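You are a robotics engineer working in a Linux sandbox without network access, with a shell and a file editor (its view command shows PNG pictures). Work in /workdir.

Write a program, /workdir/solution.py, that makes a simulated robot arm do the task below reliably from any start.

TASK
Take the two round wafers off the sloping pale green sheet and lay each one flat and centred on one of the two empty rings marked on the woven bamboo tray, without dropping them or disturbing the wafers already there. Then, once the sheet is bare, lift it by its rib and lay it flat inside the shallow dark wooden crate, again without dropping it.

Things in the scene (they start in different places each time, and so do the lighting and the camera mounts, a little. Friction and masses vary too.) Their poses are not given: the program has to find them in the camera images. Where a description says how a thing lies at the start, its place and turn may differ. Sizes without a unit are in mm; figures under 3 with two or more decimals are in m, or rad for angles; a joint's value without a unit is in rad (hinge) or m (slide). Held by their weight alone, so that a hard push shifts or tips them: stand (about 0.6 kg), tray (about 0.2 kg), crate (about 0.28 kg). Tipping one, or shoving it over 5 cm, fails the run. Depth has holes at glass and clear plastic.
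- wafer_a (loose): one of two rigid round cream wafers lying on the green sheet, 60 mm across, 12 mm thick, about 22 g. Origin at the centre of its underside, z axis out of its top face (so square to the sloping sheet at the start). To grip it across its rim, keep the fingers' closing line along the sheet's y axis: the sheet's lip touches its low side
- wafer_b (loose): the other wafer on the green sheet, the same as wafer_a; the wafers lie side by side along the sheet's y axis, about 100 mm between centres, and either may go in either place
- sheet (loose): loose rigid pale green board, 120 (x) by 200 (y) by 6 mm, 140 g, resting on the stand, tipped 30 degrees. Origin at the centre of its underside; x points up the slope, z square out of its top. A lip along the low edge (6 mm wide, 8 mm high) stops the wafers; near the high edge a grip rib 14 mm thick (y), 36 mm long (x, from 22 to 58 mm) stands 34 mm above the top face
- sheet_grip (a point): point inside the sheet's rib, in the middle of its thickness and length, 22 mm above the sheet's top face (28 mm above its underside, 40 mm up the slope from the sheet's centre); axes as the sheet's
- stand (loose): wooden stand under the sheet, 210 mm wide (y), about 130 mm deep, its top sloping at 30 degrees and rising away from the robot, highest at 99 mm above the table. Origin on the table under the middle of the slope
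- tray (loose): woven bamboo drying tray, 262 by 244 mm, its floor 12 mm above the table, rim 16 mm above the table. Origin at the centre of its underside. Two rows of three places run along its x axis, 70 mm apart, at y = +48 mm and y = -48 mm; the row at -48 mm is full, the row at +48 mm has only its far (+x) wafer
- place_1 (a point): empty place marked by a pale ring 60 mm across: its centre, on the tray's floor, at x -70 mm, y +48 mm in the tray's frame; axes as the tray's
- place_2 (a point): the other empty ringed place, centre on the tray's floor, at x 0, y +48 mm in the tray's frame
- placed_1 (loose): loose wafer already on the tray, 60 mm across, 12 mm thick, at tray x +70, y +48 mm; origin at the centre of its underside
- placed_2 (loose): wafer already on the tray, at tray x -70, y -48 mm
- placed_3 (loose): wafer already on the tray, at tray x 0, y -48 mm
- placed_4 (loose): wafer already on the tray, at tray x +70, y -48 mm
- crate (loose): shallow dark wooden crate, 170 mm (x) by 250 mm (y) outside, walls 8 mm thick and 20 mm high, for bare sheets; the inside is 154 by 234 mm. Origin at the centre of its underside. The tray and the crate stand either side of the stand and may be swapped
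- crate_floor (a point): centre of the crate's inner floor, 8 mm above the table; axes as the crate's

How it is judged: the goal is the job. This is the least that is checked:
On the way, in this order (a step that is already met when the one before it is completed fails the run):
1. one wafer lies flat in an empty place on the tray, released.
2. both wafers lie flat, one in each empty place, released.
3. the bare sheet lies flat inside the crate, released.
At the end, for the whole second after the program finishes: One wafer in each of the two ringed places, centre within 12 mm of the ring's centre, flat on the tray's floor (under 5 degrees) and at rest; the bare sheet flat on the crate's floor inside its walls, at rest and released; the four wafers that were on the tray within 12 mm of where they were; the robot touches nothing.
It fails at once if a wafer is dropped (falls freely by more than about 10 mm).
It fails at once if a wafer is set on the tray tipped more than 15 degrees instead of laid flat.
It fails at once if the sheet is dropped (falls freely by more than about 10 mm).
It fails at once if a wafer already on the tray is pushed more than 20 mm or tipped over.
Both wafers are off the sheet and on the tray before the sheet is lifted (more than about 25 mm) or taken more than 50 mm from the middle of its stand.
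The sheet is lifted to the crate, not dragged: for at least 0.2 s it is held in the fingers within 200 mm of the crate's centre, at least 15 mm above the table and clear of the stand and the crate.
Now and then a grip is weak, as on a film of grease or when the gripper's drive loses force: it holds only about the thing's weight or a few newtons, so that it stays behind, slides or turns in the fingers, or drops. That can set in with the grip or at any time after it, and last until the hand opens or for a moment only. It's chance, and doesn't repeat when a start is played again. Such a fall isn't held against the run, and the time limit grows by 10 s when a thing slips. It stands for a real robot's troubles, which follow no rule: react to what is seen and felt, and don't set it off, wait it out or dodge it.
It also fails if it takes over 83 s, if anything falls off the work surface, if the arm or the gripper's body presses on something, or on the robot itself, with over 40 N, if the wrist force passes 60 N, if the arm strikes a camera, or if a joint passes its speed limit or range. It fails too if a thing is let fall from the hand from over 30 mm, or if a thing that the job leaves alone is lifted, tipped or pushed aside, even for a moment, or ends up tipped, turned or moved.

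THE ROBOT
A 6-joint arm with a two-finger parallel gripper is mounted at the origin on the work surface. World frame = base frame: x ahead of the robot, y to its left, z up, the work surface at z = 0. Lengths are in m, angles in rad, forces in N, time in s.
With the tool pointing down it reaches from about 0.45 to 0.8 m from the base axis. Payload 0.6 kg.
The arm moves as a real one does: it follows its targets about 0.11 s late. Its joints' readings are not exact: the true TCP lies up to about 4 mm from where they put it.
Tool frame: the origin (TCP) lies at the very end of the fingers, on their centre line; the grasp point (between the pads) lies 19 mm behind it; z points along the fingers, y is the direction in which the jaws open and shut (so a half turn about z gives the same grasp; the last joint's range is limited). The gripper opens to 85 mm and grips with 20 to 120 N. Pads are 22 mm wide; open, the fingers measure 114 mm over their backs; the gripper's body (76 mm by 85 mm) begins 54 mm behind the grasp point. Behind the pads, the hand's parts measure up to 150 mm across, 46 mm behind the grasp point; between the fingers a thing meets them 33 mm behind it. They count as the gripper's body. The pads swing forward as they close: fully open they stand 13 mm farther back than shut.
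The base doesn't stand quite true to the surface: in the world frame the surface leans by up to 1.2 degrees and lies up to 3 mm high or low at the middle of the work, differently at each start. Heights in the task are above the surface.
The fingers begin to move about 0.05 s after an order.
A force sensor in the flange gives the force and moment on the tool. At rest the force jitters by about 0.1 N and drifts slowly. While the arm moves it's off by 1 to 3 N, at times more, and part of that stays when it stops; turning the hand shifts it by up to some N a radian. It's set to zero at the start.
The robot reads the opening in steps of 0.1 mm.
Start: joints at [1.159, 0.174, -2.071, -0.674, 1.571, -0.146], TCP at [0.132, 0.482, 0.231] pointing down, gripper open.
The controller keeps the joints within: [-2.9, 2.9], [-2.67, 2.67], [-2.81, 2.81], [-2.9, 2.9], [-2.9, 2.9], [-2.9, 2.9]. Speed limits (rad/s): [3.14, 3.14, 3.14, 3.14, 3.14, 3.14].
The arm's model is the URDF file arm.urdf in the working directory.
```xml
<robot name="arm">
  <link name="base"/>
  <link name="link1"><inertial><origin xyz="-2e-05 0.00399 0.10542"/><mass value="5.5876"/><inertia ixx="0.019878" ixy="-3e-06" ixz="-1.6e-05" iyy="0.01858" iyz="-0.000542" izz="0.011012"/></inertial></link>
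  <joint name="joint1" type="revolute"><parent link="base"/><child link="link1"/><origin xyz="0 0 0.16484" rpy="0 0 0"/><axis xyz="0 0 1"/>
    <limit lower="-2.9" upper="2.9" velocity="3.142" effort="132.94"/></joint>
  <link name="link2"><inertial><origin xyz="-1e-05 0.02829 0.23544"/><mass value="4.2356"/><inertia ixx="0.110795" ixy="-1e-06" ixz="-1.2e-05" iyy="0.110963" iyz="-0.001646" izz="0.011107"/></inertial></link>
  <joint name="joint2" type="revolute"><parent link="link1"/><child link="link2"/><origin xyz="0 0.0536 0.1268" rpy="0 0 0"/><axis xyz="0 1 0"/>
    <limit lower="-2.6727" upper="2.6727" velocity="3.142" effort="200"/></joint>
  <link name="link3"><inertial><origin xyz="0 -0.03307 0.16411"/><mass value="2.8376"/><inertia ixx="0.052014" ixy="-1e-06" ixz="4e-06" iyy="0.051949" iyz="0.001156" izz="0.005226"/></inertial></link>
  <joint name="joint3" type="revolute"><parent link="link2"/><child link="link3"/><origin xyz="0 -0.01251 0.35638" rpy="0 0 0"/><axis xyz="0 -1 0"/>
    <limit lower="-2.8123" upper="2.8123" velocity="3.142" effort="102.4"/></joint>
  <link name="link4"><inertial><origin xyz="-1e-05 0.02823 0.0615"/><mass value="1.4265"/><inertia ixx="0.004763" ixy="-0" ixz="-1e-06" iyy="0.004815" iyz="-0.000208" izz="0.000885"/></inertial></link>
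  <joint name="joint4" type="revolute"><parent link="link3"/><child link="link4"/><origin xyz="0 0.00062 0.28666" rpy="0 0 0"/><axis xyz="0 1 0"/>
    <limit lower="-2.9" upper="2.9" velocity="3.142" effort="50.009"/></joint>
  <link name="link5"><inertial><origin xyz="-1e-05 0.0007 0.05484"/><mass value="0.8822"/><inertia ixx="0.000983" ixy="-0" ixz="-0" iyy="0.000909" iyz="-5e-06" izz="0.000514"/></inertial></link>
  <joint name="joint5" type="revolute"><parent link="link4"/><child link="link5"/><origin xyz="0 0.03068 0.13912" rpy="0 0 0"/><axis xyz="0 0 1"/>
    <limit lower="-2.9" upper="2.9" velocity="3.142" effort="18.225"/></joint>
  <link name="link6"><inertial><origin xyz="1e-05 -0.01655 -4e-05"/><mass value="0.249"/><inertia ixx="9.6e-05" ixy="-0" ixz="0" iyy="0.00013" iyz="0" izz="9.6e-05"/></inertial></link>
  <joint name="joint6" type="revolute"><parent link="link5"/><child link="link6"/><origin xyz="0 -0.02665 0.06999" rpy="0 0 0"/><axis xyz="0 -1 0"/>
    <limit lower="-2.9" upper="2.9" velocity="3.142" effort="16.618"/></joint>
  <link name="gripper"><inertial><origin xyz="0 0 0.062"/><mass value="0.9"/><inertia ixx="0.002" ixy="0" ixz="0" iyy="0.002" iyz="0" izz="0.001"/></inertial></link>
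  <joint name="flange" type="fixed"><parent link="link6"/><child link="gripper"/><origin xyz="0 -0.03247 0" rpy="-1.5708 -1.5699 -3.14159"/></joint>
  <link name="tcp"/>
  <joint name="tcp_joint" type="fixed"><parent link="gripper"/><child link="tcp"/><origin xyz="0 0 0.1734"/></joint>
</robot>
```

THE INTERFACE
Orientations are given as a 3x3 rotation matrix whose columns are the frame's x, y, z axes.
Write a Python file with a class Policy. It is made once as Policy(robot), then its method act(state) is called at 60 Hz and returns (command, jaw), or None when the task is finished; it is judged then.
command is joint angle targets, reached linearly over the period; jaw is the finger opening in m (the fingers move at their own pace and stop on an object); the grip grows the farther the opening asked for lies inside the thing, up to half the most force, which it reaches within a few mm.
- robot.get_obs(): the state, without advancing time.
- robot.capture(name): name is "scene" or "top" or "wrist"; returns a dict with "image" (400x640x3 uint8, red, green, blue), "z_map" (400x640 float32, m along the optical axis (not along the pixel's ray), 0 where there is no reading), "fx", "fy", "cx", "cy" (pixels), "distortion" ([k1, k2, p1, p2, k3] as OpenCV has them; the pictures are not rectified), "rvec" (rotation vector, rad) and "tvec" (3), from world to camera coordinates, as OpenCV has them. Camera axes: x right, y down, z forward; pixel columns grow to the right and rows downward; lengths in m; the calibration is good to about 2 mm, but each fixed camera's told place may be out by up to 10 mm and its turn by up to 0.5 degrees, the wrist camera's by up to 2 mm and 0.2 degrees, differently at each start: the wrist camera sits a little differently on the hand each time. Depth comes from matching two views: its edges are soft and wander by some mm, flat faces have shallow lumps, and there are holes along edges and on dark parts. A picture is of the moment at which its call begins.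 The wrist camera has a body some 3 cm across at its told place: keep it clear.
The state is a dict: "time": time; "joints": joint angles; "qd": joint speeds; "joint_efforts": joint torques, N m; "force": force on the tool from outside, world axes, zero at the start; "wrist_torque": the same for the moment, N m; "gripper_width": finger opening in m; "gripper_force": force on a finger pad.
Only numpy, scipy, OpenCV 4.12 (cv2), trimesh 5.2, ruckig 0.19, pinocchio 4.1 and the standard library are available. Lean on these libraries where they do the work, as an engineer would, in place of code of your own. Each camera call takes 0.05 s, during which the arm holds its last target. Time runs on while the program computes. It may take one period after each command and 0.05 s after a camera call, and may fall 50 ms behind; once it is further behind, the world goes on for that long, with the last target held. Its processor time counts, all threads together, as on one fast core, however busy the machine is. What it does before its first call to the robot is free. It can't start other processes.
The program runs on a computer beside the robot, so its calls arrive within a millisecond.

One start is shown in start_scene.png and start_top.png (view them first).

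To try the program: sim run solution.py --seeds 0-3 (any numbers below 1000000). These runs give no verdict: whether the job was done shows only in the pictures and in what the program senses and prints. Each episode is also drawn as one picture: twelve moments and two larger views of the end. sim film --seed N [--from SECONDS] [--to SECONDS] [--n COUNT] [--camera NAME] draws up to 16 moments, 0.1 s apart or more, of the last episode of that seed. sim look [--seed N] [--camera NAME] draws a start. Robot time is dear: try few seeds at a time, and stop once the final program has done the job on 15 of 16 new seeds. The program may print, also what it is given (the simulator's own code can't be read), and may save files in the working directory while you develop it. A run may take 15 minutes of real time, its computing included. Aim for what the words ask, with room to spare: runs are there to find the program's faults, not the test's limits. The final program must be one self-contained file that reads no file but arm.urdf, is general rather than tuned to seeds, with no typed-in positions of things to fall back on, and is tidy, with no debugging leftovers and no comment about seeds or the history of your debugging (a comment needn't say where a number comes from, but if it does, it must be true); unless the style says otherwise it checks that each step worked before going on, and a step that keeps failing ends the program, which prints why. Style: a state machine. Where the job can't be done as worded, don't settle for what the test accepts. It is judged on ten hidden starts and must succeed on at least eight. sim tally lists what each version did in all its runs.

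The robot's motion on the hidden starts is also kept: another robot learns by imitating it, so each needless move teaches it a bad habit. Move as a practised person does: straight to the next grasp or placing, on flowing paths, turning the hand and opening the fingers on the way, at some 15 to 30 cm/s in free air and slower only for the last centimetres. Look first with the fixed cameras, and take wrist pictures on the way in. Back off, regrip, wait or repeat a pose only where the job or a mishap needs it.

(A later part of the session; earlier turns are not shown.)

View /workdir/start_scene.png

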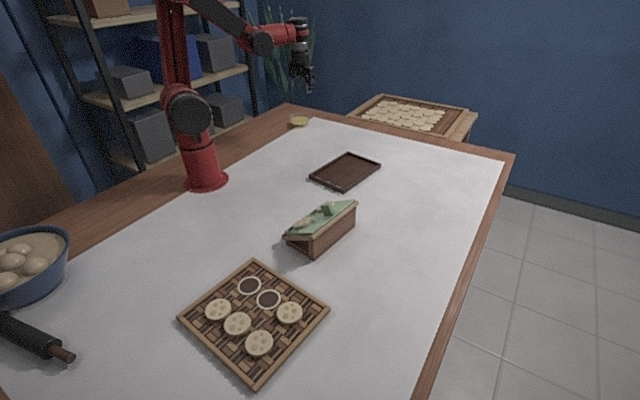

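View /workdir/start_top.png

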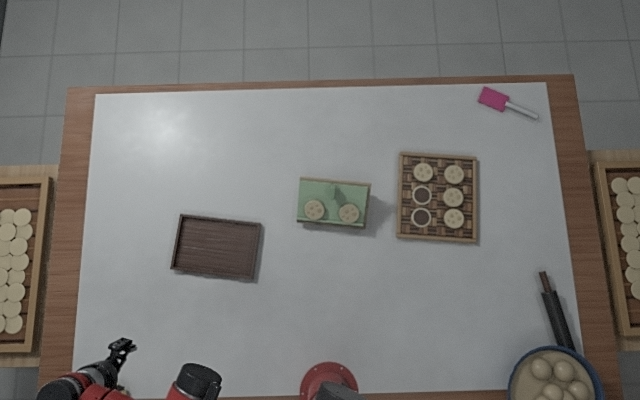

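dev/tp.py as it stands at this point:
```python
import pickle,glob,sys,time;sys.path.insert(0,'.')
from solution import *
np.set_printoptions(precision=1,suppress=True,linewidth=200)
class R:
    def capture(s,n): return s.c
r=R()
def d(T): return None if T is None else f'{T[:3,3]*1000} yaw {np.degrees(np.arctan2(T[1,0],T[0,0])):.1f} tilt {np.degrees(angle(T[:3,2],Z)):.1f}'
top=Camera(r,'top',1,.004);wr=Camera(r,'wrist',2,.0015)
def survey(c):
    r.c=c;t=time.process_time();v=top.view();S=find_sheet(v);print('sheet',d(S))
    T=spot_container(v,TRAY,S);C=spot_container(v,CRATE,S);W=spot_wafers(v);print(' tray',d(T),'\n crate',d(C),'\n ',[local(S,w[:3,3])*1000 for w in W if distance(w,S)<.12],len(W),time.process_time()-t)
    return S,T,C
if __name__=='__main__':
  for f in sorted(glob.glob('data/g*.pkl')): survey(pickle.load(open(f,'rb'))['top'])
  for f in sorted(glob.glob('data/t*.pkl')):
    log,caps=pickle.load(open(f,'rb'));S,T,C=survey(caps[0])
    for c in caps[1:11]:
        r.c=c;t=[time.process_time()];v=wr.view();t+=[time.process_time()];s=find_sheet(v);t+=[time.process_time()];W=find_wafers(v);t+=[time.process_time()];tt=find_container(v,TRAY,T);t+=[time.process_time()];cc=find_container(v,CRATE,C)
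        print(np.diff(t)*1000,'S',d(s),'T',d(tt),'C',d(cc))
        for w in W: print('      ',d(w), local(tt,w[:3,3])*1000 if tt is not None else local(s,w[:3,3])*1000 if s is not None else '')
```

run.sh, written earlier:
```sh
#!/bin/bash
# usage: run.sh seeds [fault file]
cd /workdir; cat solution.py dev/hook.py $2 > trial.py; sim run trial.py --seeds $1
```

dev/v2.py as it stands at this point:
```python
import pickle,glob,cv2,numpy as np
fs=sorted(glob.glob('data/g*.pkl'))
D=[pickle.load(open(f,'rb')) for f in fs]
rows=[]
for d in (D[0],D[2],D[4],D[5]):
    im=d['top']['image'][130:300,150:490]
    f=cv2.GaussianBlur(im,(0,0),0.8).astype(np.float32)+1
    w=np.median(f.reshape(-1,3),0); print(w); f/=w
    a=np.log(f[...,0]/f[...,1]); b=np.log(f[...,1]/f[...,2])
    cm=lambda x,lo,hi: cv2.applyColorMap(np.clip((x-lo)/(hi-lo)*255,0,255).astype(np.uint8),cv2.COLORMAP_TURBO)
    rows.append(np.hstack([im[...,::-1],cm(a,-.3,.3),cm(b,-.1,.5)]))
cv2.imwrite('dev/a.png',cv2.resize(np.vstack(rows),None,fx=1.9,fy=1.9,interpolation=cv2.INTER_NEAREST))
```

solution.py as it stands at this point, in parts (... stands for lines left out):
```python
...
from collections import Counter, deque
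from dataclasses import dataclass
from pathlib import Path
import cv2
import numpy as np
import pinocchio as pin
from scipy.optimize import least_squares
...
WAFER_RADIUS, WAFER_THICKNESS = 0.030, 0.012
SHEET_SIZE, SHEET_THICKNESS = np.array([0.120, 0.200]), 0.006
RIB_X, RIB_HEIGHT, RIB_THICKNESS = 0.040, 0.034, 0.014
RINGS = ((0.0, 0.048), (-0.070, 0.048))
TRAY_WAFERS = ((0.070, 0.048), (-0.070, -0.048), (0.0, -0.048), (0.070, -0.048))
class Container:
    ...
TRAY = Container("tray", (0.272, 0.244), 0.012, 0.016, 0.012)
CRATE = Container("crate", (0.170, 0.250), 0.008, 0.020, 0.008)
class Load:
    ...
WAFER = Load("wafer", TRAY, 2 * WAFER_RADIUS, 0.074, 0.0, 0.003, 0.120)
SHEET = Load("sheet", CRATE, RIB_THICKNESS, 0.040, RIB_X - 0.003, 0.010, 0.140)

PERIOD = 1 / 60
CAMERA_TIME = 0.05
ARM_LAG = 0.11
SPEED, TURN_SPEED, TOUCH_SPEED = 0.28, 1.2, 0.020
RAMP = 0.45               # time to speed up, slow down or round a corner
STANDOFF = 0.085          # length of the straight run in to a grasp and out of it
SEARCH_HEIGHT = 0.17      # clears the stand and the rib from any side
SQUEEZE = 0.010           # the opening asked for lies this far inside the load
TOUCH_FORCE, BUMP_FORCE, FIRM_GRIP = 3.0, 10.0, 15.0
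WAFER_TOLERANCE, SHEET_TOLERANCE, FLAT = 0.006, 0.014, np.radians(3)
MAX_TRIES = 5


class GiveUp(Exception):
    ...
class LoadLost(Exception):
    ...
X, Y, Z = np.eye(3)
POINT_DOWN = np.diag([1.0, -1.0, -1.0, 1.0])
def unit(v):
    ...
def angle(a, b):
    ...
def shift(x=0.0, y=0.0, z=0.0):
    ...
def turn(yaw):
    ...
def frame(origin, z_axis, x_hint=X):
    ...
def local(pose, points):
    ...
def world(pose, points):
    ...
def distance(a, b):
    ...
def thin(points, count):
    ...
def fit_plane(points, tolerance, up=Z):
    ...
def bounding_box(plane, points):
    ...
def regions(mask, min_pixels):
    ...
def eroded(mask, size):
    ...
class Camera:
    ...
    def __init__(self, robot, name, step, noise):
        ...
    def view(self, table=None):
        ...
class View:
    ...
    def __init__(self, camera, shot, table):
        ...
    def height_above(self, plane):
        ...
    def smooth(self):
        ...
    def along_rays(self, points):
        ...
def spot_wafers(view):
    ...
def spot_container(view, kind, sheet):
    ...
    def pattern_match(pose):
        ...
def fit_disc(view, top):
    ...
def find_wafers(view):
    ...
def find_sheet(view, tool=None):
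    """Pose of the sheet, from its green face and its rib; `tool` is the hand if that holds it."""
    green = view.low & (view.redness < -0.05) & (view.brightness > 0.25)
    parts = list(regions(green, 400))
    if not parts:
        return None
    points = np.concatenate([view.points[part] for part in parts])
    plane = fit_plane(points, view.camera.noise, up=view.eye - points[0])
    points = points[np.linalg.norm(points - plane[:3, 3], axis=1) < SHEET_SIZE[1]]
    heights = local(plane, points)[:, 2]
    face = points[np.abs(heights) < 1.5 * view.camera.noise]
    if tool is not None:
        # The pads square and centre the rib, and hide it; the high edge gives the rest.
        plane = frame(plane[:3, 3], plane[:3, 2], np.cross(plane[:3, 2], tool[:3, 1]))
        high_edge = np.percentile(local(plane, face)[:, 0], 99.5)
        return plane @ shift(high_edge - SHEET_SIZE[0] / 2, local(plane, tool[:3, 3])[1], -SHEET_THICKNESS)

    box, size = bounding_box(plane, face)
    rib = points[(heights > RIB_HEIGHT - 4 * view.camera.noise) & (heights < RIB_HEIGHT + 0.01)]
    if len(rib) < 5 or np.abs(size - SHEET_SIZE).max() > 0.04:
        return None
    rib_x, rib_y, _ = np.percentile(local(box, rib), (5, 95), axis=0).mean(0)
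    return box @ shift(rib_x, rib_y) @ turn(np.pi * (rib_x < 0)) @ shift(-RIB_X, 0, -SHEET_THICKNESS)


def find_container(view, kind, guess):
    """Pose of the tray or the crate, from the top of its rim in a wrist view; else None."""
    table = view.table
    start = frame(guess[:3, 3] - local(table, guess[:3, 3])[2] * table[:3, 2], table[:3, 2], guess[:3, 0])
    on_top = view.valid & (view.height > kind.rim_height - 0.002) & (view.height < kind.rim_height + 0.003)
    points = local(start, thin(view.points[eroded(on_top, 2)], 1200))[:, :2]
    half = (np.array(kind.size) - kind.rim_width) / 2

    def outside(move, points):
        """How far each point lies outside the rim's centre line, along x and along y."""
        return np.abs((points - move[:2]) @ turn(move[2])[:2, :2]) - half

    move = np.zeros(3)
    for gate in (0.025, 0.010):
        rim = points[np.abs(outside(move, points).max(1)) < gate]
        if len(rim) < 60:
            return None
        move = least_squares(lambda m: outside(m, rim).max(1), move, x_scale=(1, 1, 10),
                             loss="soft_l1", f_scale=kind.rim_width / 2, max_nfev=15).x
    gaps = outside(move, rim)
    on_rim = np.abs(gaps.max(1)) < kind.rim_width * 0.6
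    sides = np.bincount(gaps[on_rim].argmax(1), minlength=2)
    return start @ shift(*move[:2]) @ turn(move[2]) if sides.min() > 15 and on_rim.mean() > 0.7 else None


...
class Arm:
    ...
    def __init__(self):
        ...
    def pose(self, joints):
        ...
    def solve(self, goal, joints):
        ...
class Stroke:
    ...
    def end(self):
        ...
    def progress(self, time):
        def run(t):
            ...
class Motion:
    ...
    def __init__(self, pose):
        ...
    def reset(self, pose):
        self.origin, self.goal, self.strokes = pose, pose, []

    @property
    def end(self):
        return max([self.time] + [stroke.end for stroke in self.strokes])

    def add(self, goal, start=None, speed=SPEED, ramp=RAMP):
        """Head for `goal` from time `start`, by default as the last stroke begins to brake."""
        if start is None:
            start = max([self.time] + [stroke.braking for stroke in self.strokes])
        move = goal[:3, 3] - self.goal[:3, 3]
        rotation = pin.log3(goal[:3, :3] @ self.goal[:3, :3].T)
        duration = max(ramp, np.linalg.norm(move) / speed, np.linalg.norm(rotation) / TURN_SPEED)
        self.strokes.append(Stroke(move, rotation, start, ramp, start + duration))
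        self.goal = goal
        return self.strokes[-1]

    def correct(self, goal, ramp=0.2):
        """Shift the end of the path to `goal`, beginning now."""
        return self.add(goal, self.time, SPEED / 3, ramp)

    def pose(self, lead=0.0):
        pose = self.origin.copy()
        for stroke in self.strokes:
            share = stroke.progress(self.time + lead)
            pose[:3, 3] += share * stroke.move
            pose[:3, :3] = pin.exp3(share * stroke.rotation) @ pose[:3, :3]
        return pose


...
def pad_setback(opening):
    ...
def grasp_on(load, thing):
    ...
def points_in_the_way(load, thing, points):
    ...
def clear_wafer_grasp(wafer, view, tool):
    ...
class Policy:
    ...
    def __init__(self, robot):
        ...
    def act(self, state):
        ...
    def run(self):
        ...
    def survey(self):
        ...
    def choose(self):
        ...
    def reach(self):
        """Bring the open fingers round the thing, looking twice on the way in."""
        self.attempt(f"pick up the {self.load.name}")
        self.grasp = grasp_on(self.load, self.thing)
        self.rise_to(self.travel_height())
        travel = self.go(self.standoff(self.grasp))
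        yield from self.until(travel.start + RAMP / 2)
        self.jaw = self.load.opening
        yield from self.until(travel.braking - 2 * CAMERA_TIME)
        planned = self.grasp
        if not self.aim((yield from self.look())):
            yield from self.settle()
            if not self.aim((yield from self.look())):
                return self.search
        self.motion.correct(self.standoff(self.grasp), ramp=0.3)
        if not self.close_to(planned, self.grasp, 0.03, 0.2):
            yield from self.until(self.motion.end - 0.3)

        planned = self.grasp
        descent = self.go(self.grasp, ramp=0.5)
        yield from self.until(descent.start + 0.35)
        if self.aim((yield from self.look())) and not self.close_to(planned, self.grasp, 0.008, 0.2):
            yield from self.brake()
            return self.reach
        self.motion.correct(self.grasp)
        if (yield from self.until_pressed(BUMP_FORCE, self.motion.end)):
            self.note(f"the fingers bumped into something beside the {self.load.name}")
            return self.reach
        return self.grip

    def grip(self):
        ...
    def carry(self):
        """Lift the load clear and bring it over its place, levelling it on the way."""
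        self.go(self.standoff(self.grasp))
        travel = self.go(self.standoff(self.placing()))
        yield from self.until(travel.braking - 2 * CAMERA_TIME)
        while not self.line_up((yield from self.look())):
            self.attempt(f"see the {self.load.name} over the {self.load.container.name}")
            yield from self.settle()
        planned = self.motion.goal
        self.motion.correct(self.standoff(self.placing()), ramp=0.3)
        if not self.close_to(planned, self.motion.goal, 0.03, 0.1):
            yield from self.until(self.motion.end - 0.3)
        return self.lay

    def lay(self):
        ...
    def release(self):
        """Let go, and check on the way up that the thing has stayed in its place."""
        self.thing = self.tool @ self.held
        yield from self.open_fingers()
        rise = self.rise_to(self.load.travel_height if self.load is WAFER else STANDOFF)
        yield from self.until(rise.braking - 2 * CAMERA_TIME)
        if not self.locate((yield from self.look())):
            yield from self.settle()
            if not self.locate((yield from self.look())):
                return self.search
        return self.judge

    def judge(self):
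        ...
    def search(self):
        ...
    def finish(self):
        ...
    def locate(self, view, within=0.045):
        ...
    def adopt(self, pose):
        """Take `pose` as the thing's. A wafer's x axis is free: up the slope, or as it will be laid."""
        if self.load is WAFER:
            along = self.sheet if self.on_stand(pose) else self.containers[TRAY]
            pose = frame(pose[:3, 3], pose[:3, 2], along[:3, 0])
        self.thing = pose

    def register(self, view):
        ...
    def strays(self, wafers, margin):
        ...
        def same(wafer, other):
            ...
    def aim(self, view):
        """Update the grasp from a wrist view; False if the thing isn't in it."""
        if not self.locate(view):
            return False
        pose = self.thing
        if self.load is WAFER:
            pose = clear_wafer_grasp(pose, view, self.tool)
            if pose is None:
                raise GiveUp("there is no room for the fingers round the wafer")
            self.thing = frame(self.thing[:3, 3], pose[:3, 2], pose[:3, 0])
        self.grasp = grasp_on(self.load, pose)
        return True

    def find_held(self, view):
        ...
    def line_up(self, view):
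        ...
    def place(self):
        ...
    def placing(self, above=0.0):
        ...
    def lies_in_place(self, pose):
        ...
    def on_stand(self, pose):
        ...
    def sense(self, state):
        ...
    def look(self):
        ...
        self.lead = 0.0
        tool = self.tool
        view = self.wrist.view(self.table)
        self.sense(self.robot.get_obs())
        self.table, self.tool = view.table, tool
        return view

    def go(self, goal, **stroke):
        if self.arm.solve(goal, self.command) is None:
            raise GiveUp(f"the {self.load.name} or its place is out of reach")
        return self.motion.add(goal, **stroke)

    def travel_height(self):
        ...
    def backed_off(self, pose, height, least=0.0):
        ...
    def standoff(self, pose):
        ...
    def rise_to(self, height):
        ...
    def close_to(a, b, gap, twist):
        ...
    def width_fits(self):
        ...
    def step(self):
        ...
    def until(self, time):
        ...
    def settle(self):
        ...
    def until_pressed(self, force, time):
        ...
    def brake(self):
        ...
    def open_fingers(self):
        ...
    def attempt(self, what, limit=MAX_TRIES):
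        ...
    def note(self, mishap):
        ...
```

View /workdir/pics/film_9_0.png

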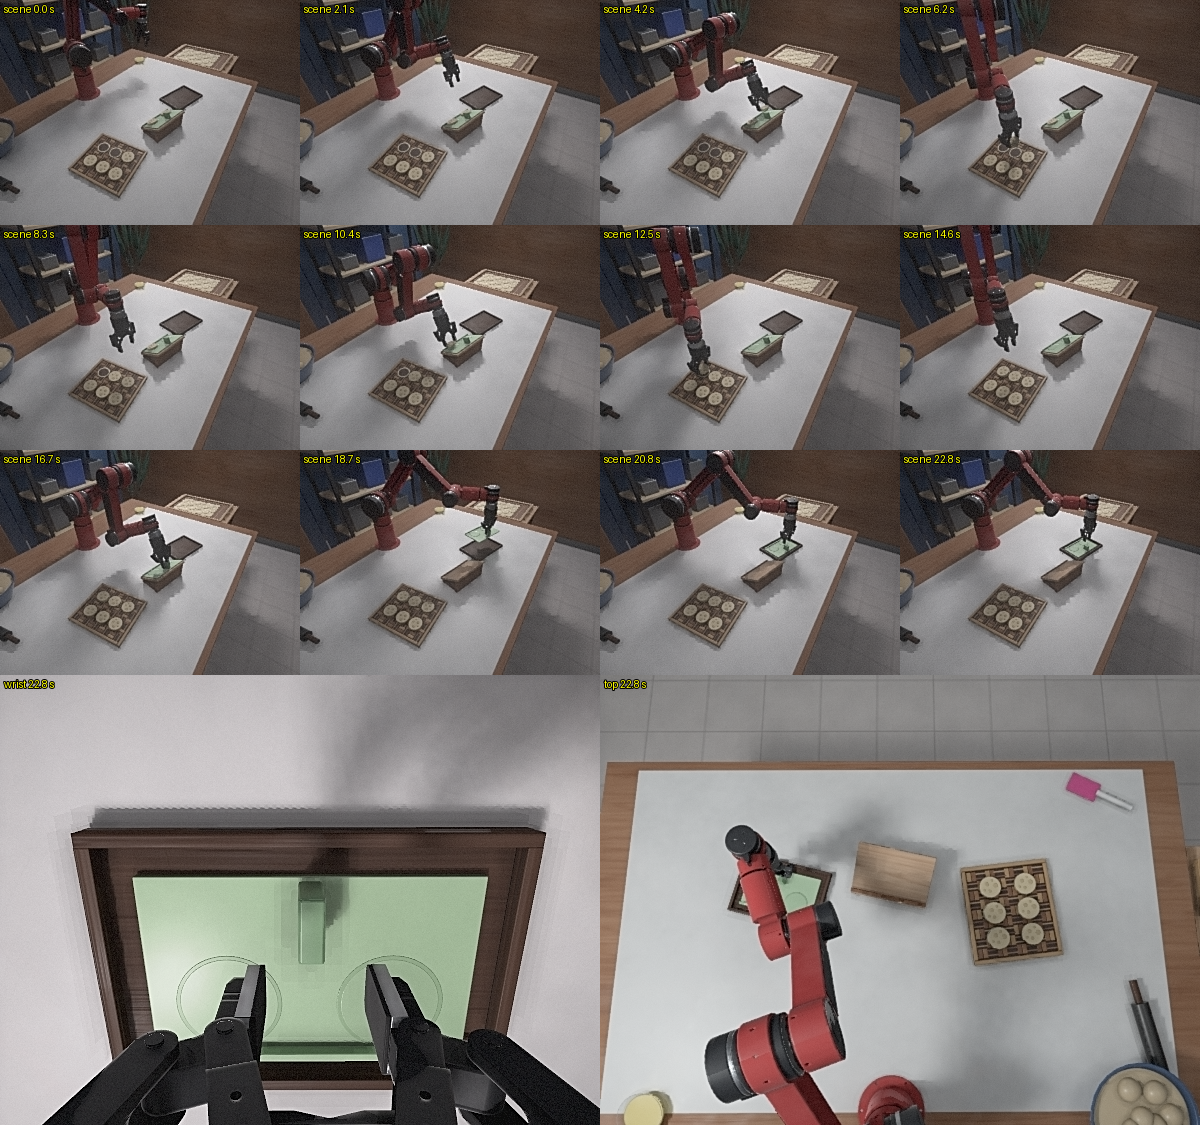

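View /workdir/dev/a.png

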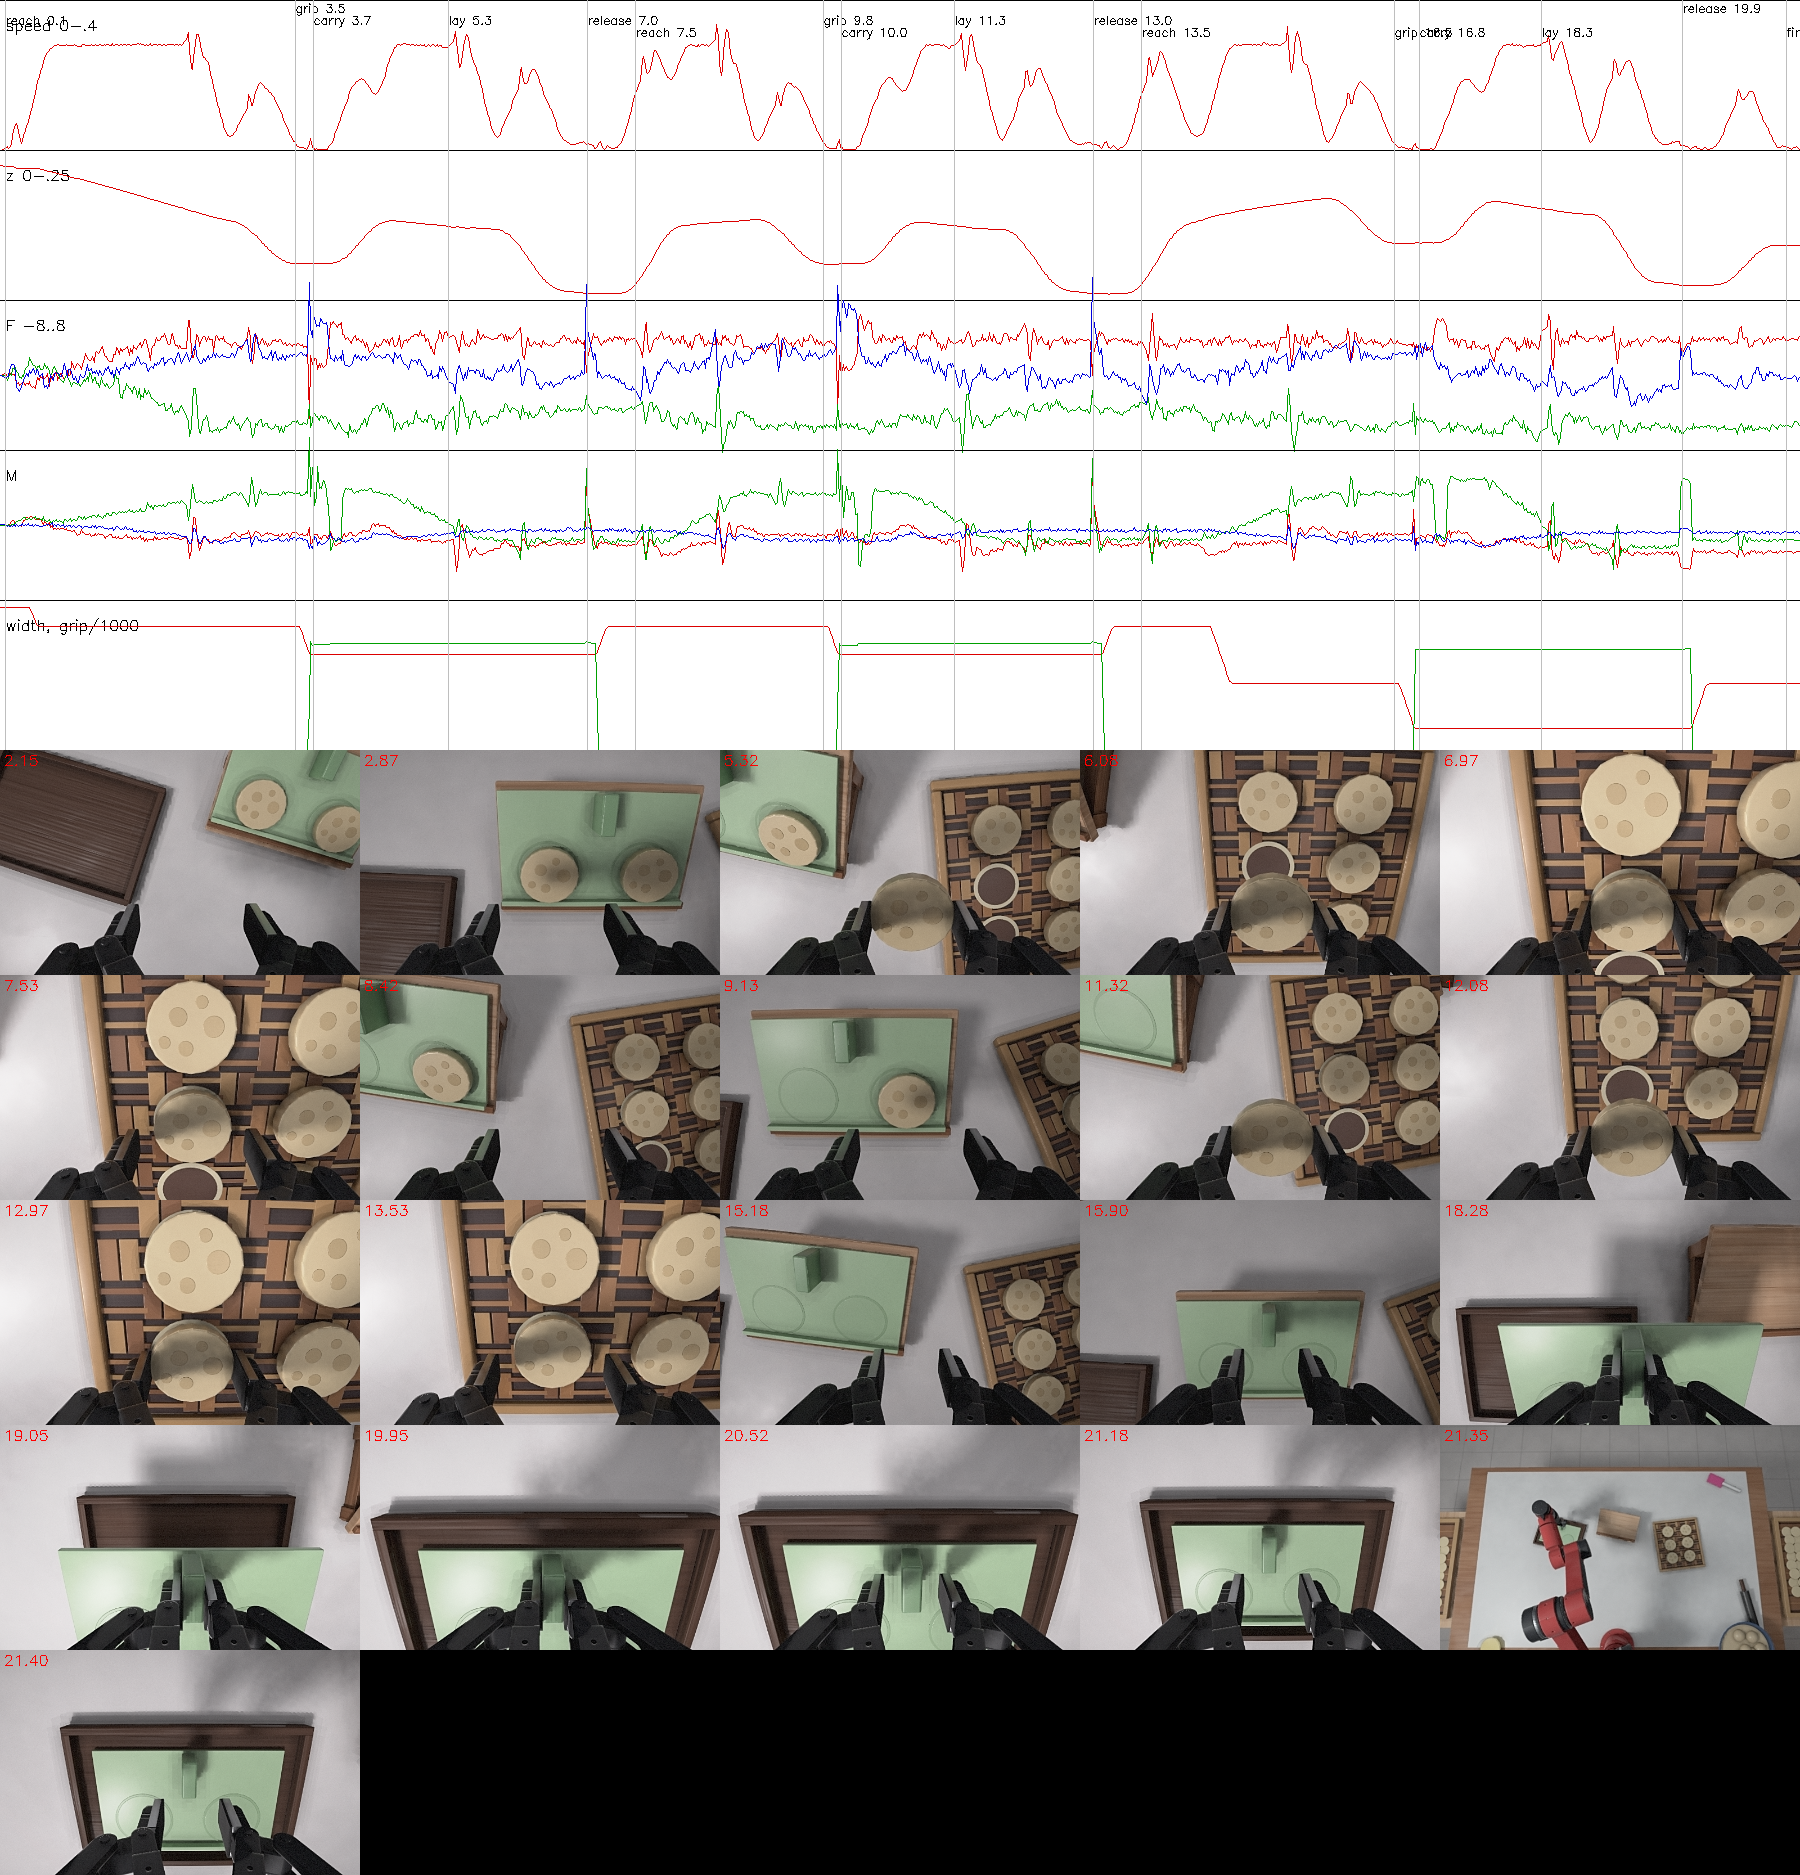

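```bash
cd /workdir; python3 - <<'E'
s=open('solution.py').read()
def rep(a,b):
    global s
    assert s.count(a)==1,a
    s=s.replace(a,b)
rep('''        self.origin, self.goal, self.strokes = pose, pose, []
''','''        self.origin, self.goal, self.strokes, self.corner = pose, pose, [], self.time
''')
a=s.index('    def add(self, goal, start=None');b=s.index('    def pose(self, lead')
s=s[:a]+'''    def add(self, goal, start, speed, ramp):
        move = goal[:3, 3] - self.goal[:3, 3]
        rotation = pin.log3(goal[:3, :3] @ self.goal[:3, :3].T)
        duration = max(ramp, np.linalg.norm(move) / speed, np.linalg.norm(rotation) / TURN_SPEED)
        self.strokes.append(Stroke(move, rotation, start, ramp, start + duration))
        self.goal = goal
        return self.strokes[-1]

    def extend(self, goal, ramp=RAMP):
        """Go on to `goal`, setting off as the last leg begins to brake."""
        stroke = self.add(goal, max(self.time, self.corner), SPEED, ramp)
        self.corner = stroke.braking
        return stroke

    def correct(self, goal, ramp=0.2):
        """Shift the end of the path to `goal`, beginning now; after a big shift the next leg waits."""
        stroke = self.add(goal, self.time, SPEED / 2, ramp)
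        if stroke.braking > self.time + ramp:
            self.corner = max(self.corner, stroke.braking)

'''+s[b:]
rep('''    def go(self, goal, **stroke):''','''    def go(self, goal, ramp=RAMP):''')
rep('return self.motion.add(goal, **stroke)','return self.motion.extend(goal, ramp)')
rep('''        yield from self.until(travel.braking - 2 * CAMERA_TIME)
        planned = self.grasp
''','''        yield from self.until(travel.braking - CAMERA_TIME)
''')
rep('''        if not self.close_to(planned, self.grasp, 0.03, 0.2):
            yield from self.until(self.motion.end - 0.3)
''','')
rep('''        yield from self.until(travel.braking - 2 * CAMERA_TIME)
        while''','''        yield from self.until(travel.braking - CAMERA_TIME)
        while''')
rep('''        planned = self.motion.goal
''','')
rep('''        if not self.close_to(planned, self.motion.goal, 0.03, 0.1):
            yield from self.until(self.motion.end - 0.3)
''','')
rep('''        self.go(self.standoff(self.grasp))
        travel = self.go(self.standoff(self.placing()))''','''        self.go(self.standoff(self.grasp) @ shift(x=OFF_THE_LIP if self.on_stand(self.thing) else 0.0))
        travel = self.go(self.standoff(self.placing()))''')
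rep('''SEARCH_HEIGHT = 0.17''','''OFF_THE_LIP = 0.012       # the run out leans up the slope by this, so as not to rub the lip
SEARCH_HEIGHT = 0.17''')
rep('''        rise = self.rise_to(self.load.travel_height if self.load is WAFER else STANDOFF)
        yield from self.until(rise.braking - 2 * CAMERA_TIME)
''','''        rise = self.rise_to(self.load.travel_height)
        yield from self.until(rise.braking - CAMERA_TIME)
''')
a=s.index('    box, size = bounding_box(plane, face)');b=s.index('def find_container')
s=s[:a]+'''    # The rib is found by its height, since glare may bleach it.
    box, size = bounding_box(plane, face)
    heights = view.height_above(plane)
    raised = (heights > RIB_HEIGHT - 2 * view.camera.noise) & (heights < RIB_HEIGHT + 0.008)
    rib = local(box, view.points[raised & view.low & (view.redness < 0.02) & (view.brightness > 0.25)])
    rib = rib[(np.abs(rib[:, :2]) < size / 2 + 0.005).all(1)]
    if len(rib) < 5:
        return None
    rib_x, rib_y, _ = np.percentile(rib, (10, 90), axis=0).mean(0)

    def share_covered(pose):
        return (np.abs(local(pose, thin(face, 1000))[:, :2]) < SHEET_SIZE / 2 + 0.012).all(1).mean()

    sheet = max((box @ shift(rib_x, rib_y) @ turn(quarter * np.pi / 2) @ shift(-RIB_X, 0, -SHEET_THICKNESS)
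                 for quarter in range(4)), key=share_covered)
    return sheet if share_covered(sheet) > 0.95 and size[1] > SHEET_SIZE[0] else None


'''+s[b:]
open('solution.py','w').write(s)
E
cat > dev/ts.py <<'E'
import sys;sys.path.insert(0,'dev')
from tp import *
for f in sorted(glob.glob('data/g*.pkl')): survey(pickle.load(open(f,'rb'))['top'])
log,caps=pickle.load(open('data/r9594136.pkl','rb'));A=Arm()
for c in caps:
    if c['name']!='wrist':continue
    r.c=c;v=wr.view(np.eye(4));s=find_sheet(v);print(c['st']['time'],d(s),end='')
    if s is not None:
        L=local(s,v.points[v.valid&(v.redness<-.05)&(v.brightness>.25)])*1000;f=L[abs(L[:,2]-6)<2];rb=L[L[:,2]>37]
        print(np.percentile(f[:,:2],(.5,99.5),axis=0).T.ravel(),np.percentile(rb[:,:2],(1,99),axis=0).T.ravel(),end='')
    print()
E
python3 dev/ts.py
```

```text
sheet [554.3  18.7  66.8] yaw 7.9 tilt 29.5
 tray [ 551.1 -302.8    0.7] yaw -10.6 tilt 1.0 
 crate [495.5 357.9  -0.1] yaw 1.1 tilt 1.0 
  [array([-27. ,  50.5,   7.1]), array([-27.8, -55.7,   5.3])] 6 0.07320229699999992
sheet [600.   32.9  73.9] yaw -4.6 tilt 28.6
 tray [ 475.5 -314.5    2.8] yaw -12.9 tilt 0.9 
 crate [560.4 337.4  13.1] yaw 169.4 tilt 0.9 
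  [array([-28.3,  54.1,   5.4]), array([-26.6, -49.2,   7.5])] 8 0.04332817099999997
sheet [558.9  56.8  61.3] yaw 16.0 tilt 27.0
 tray [ 510.1 -359.1   -6.2] yaw -2.6 tilt 1.2 
 crate [481.1 340.9  -1.1] yaw 1.5 tilt 1.2 
  [array([-31.1,  50.8,   6.4]), array([-29.1, -48.5,   6. ])] 6 0.0479524979999999
sheet [614.8  -3.6  71.5] yaw -13.3 tilt 27.3
 tray [ 521.9 -329.7    2.1] yaw 7.6 tilt 0.8 
 crate [581.2 310.3  10.3] yaw 165.2 tilt 0.8 
  [array([-31.5,  48.9,   6.3]), array([-30. , -55.8,   6. ])] 11 0.04272127799999992
sheet [660.4  12.7  60. ] yaw -3.3 tilt 28.6
 tray [437.4 302.2  -1.1] yaw -13.3 tilt 1.0 
 crate [ 468.  -309.9  -11.9] yaw 172.4 tilt 1.0 
  [array([-30.6,  47.7,   7.9]), array([-29.7, -53.6,   6.9])] 10 0.04170605199999988
sheet [605.8  26.8  58.7] yaw -4.3 tilt 28.1
 tray [ 488.2 -357.4   -4.1] yaw -10.2 tilt 0.9 
 crate [471.2 322.9  -6.1] yaw 178.1 tilt 0.9 
  [array([-30.1, -52.2,   3.5]), array([-28.4,  50.7,   7.3])] 6 0.04181103500000005
2.15 [608.2  -0.2  66.2] yaw -11.5 tilt 29.4[-51.4  58.5 -96.9  98.7] [-70.3  55.1  -7.2  72.3]
2.8667 [609.5  -1.2  68. ] yaw -10.9 tilt 29.5[-54.7  59.4 -99.4  98.8] [-15.2  56.5  -6.9  88.5]
5.3167 None
6.0833 None
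6.9667 None
7.5333 None
8.4167 [600.8  -3.7  64.6] yaw -12.6 tilt 29.5[-47.   67.5 -94.8  46.8] [  -4.4   50.5 -128.9    2.4]
9.1333 [608.7  -1.4  67.9] yaw -12.1 tilt 29.4[-54.7  58.7 -98.5  99.5] [-19.9  56.3 -27.4   6.8]
11.3167 None
12.0833 None
12.9667 None
13.5333 None
15.1833 [607.7  -1.4  68.6] yaw -12.5 tilt 29.4[-55.7  58.4 -98.   99.7] [ 10.8  56.4 -86.1   7.1]
15.9 [607.8  -0.7  68.2] yaw -12.5 tilt 29.4[-54.3  59.  -99.4  98.2] [-16.9  56.7 -49.1  46.9]
18.2833 [571.3 194.2 136.2] yaw -14.4 tilt 10.7[-33.   59.8 -99.4  98.7] [ 14.2  56.7 -51.9  53.2]
19.05 [569.6 307.2 117.5] yaw -13.4 tilt 0.8[-33.5  59.3 -99.4  98.9] [ 19.2  56.4 -50.   52. ]
19.95 [569.8 309.   14.8] yaw -13.7 tilt 0.9[-33.8  59.3 -98.7  97.7] [ 19.2  56.7 -51.4  26.5]
20.5167 None
21.1833 [568.9 310.1  14.5] yaw -13.7 tilt 0.9[-53.9  59.9 -99.6  97.7] [-12.7  57.5 -47.2  47.3]
21.4 [569.1 310.2  14.5] yaw -13.7 tilt 0.9[-54.   60.  -99.7  97.3] [-10.8  57.6 -44.1  44.8]
```

```bash
cd /workdir; python3 - <<'E'
s=open('solution.py').read()
a='''        rise = self.rise_to(self.load.travel_height)
        yield from self.until(rise.braking - CAMERA_TIME)
'''
assert a in s
s=s.replace(a,'''        if self.load is WAFER:
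            yield from self.until(self.rise_to(WAFER.travel_height).braking - CAMERA_TIME)
        else:
            yield from self.until(self.go(self.tool @ shift(z=-STANDOFF)).end)
''')
open('solution.py','w').write(s)
E
dev/run.sh 1-6
```

```text
seed 1: ran (21.79 s, 0.06 s of it while the program computed)
  peaks (forces smoothed over 0.04 s; joint_speed as a share of its limit): {'wrist_N': 6.28, 'joint_speed': 0.53}
  printed:
       held wafer [0.2 0.8 0.8] rot [-0.2  0.3  0. ] at [ 0.3 -0.5 -0.6] rot [-0.1  0.1  0. ]
       lies wafer [ 0.  -0.8 -0.5] rot [-0.  -0.1  0. ]
       held wafer [0.  1.  0.2] rot [ 0.1  0.4 -0. ] at [ 0.5 -0.2 -0.6] rot [-0.1  0.1  0. ]
       lies wafer [ 0.2 -0.2 -0.7] rot [ 0.1 -0.1 -0. ]
       held sheet [-38.7  -0.  -10.9] rot [-0.   0.3  0. ] at [-1.   0.2 -0.5] rot [0.  0.1 0. ]
       lies sheet [ 0.3  0.9 -0.5] rot [-0.   0.1 -0. ]
    Done: both wafers are on their rings and the sheet is in the crate.
    survey@0.0 choose@0.1 reach@0.1 grip@3.0 carry@3.2 lay@5.2 release@6.5 judge@7.1 choose@7.1 reach@7.1 grip@9.2 carry@9.5 lay@11.1 release@12.4 judge@13.1 choose@13.1 reach@13.1 grip@15.9 carry@16.2 lay@17.7 release@19.1 judge@20.2 finish@20.2
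    log 9679505
seed 2: ran (23.88 s)
  peaks (forces smoothed over 0.04 s; joint_speed as a share of its limit): {'wrist_N': 5.86, 'joint_speed': 0.55}
  printed:
       held wafer [ 0.8 -1.   1.2] rot [-0.1  0.4  0. ] at [ 0.4 -0.1 -0.4] rot [-0.   0.2  0. ]
       lies wafer [ 0.2  0.1 -0.4] rot [-0.1 -0.1  0. ]
    9.8 s: the wafer slipped from the fingers.
       lies wafer [104.4 270.6  46.7] rot [  2.7 -30.1   7. ]
       held wafer [ 1. -1.  1.] rot [-0.1  0.1  0. ] at [ 0.3 -0.2 -0.5] rot [-0.1  0.1 -0. ]
       lies wafer [ 0.4  0.  -0.5] rot [-0.  -0.1  0. ]
       held sheet [-36.9  -0.  -10.6] rot [-0.2  0.3  0. ] at [-0.   0.3 -0.3] rot [-0.   0.2 -0. ]
       lies sheet [ 0.4 -0.9 -0.4] rot [-0.   0.1  0.2]
    Done: both wafers are on their rings and the sheet is in the crate.
    survey@0.0 choose@0.1 reach@0.1 grip@3.1 carry@3.3 lay@5.1 release@6.5 judge@7.1 choose@7.1 reach@7.1 grip@9.1 carry@9.3 search@9.8 judge@10.2 reach@10.2 grip@11.7 carry@11.9 lay@13.3 release@14.7 judge@15.3 choose@15.3 reach@15.3 grip@18.0 carry@18.3 lay@19.9 release@21.2 judge@22.4 finish@22.4
    log 9679506
seed 3: ran (2.97 s)
  peaks (forces smoothed over 0.04 s; joint_speed as a share of its limit): {'wrist_N': 2.93, 'joint_speed': 0.46}
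  printed:
    Stopped at 1.6 s: the path leaves the arm's reach.
    survey@0.0 choose@0.1 reach@0.1
    log 9679491
seed 4: ran (21.9 s)
  peaks (forces smoothed over 0.04 s; joint_speed as a share of its limit): {'wrist_N': 6.02, 'joint_speed': 0.49}
  printed:
       held wafer [ 0.6 -0.5  0.9] rot [ 0.1  0.5 -0. ] at [ 0.3  0.  -0.8] rot [0.  0.1 0. ]
       lies wafer [-0.  -0.2 -0.8] rot [-0.  -0.2  0. ]
       held wafer [-0.1 -0.3  0.4] rot [ 0.1  0.7 -0. ] at [ 0.1  0.1 -0.8] rot [-0.1  0.3  0. ]
       lies wafer [ 0.3 -0.1 -0.8] rot [ 0.  -0.2 -0. ]
       held sheet [-36.9  -0.  -11. ] rot [-0.1  0.3  0. ] at [ 0.2  0.1 -0.8] rot [ 0.   0.2 -0. ]
       lies sheet [ 0.6 -0.3 -0.6] rot [0.  0.1 0.4]
    Done: both wafers are on their rings and the sheet is in the crate.
    survey@0.0 choose@0.1 reach@0.1 grip@3.2 carry@3.4 lay@5.2 release@6.6 judge@7.3 choose@7.3 reach@7.3 grip@9.3 carry@9.6 lay@11.1 release@12.5 judge@13.2 choose@13.2 reach@13.2 grip@16.0 carry@16.3 lay@17.9 release@19.3 judge@20.4 finish@20.4
    log 9679491
seed 5: ran (23.25 s)
  peaks (forces smoothed over 0.04 s; joint_speed as a share of its limit): {'wrist_N': 6.76, 'joint_speed': 0.33}
  printed:
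       held wafer [ 0.7 -1.   0.7] rot [-0.1  0.2  0. ] at [ 1.1  0.8 -1. ] rot [ 0.1 -0.   0. ]
       lies wafer [ 0.9  1.2 -0.9] rot [-0.  -0.2  0. ]
       held wafer [ 0.5 -1.3  0.2] rot [ 0.   0.3 -0. ] at [ 0.6  0.2 -1.1] rot [ 0.1  0.1 -0. ]
       lies wafer [ 0.4  0.6 -1. ] rot [ 0.1 -0.2 -0. ]
       held sheet [-36.6  -0.  -11. ] rot [-0.   0.3  0. ] at [ 0.3 -0.3 -1. ] rot [-0.   0.1  0. ]
       lies sheet [ 0.6 -1.5 -0.6] rot [ 0.   0.1 -0. ]
    Done: both wafers are on their rings and the sheet is in the crate.
    survey@0.0 choose@0.1 reach@0.1 grip@3.3 carry@3.5 lay@5.2 release@6.7 judge@7.3 choose@7.3 reach@7.3 grip@9.8 carry@10.0 lay@12.1 release@13.5 judge@14.1 choose@14.1 reach@14.1 grip@17.1 carry@17.4 lay@19.2 release@20.6 judge@21.7 finish@21.7
    log 9683379
seed 6: ran (1.73 s)
  peaks (forces smoothed over 0.04 s; joint_speed as a share of its limit): {'wrist_N': 1.42, 'joint_speed': 0.02}
  printed:
    Stopped at 0.3 s: could not find the sheet and its two wafers in 5 tries.
    survey@0.0 survey@0.1 survey@0.1 survey@0.2 survey@0.3 survey@0.3
    log 9703294
seed 1 drawn, picture: /workdir/pics/film_15_1.png
seed 2 drawn, picture: /workdir/pics/film_15_2.png
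seed 3 drawn, picture: /workdir/pics/film_15_3.png
seed 4 drawn, picture: /workdir/pics/film_15_4.png
seed 5 drawn, picture: /workdir/pics/film_15_5.png
seed 6 drawn, picture: /workdir/pics/film_15_6.png
6 run
```

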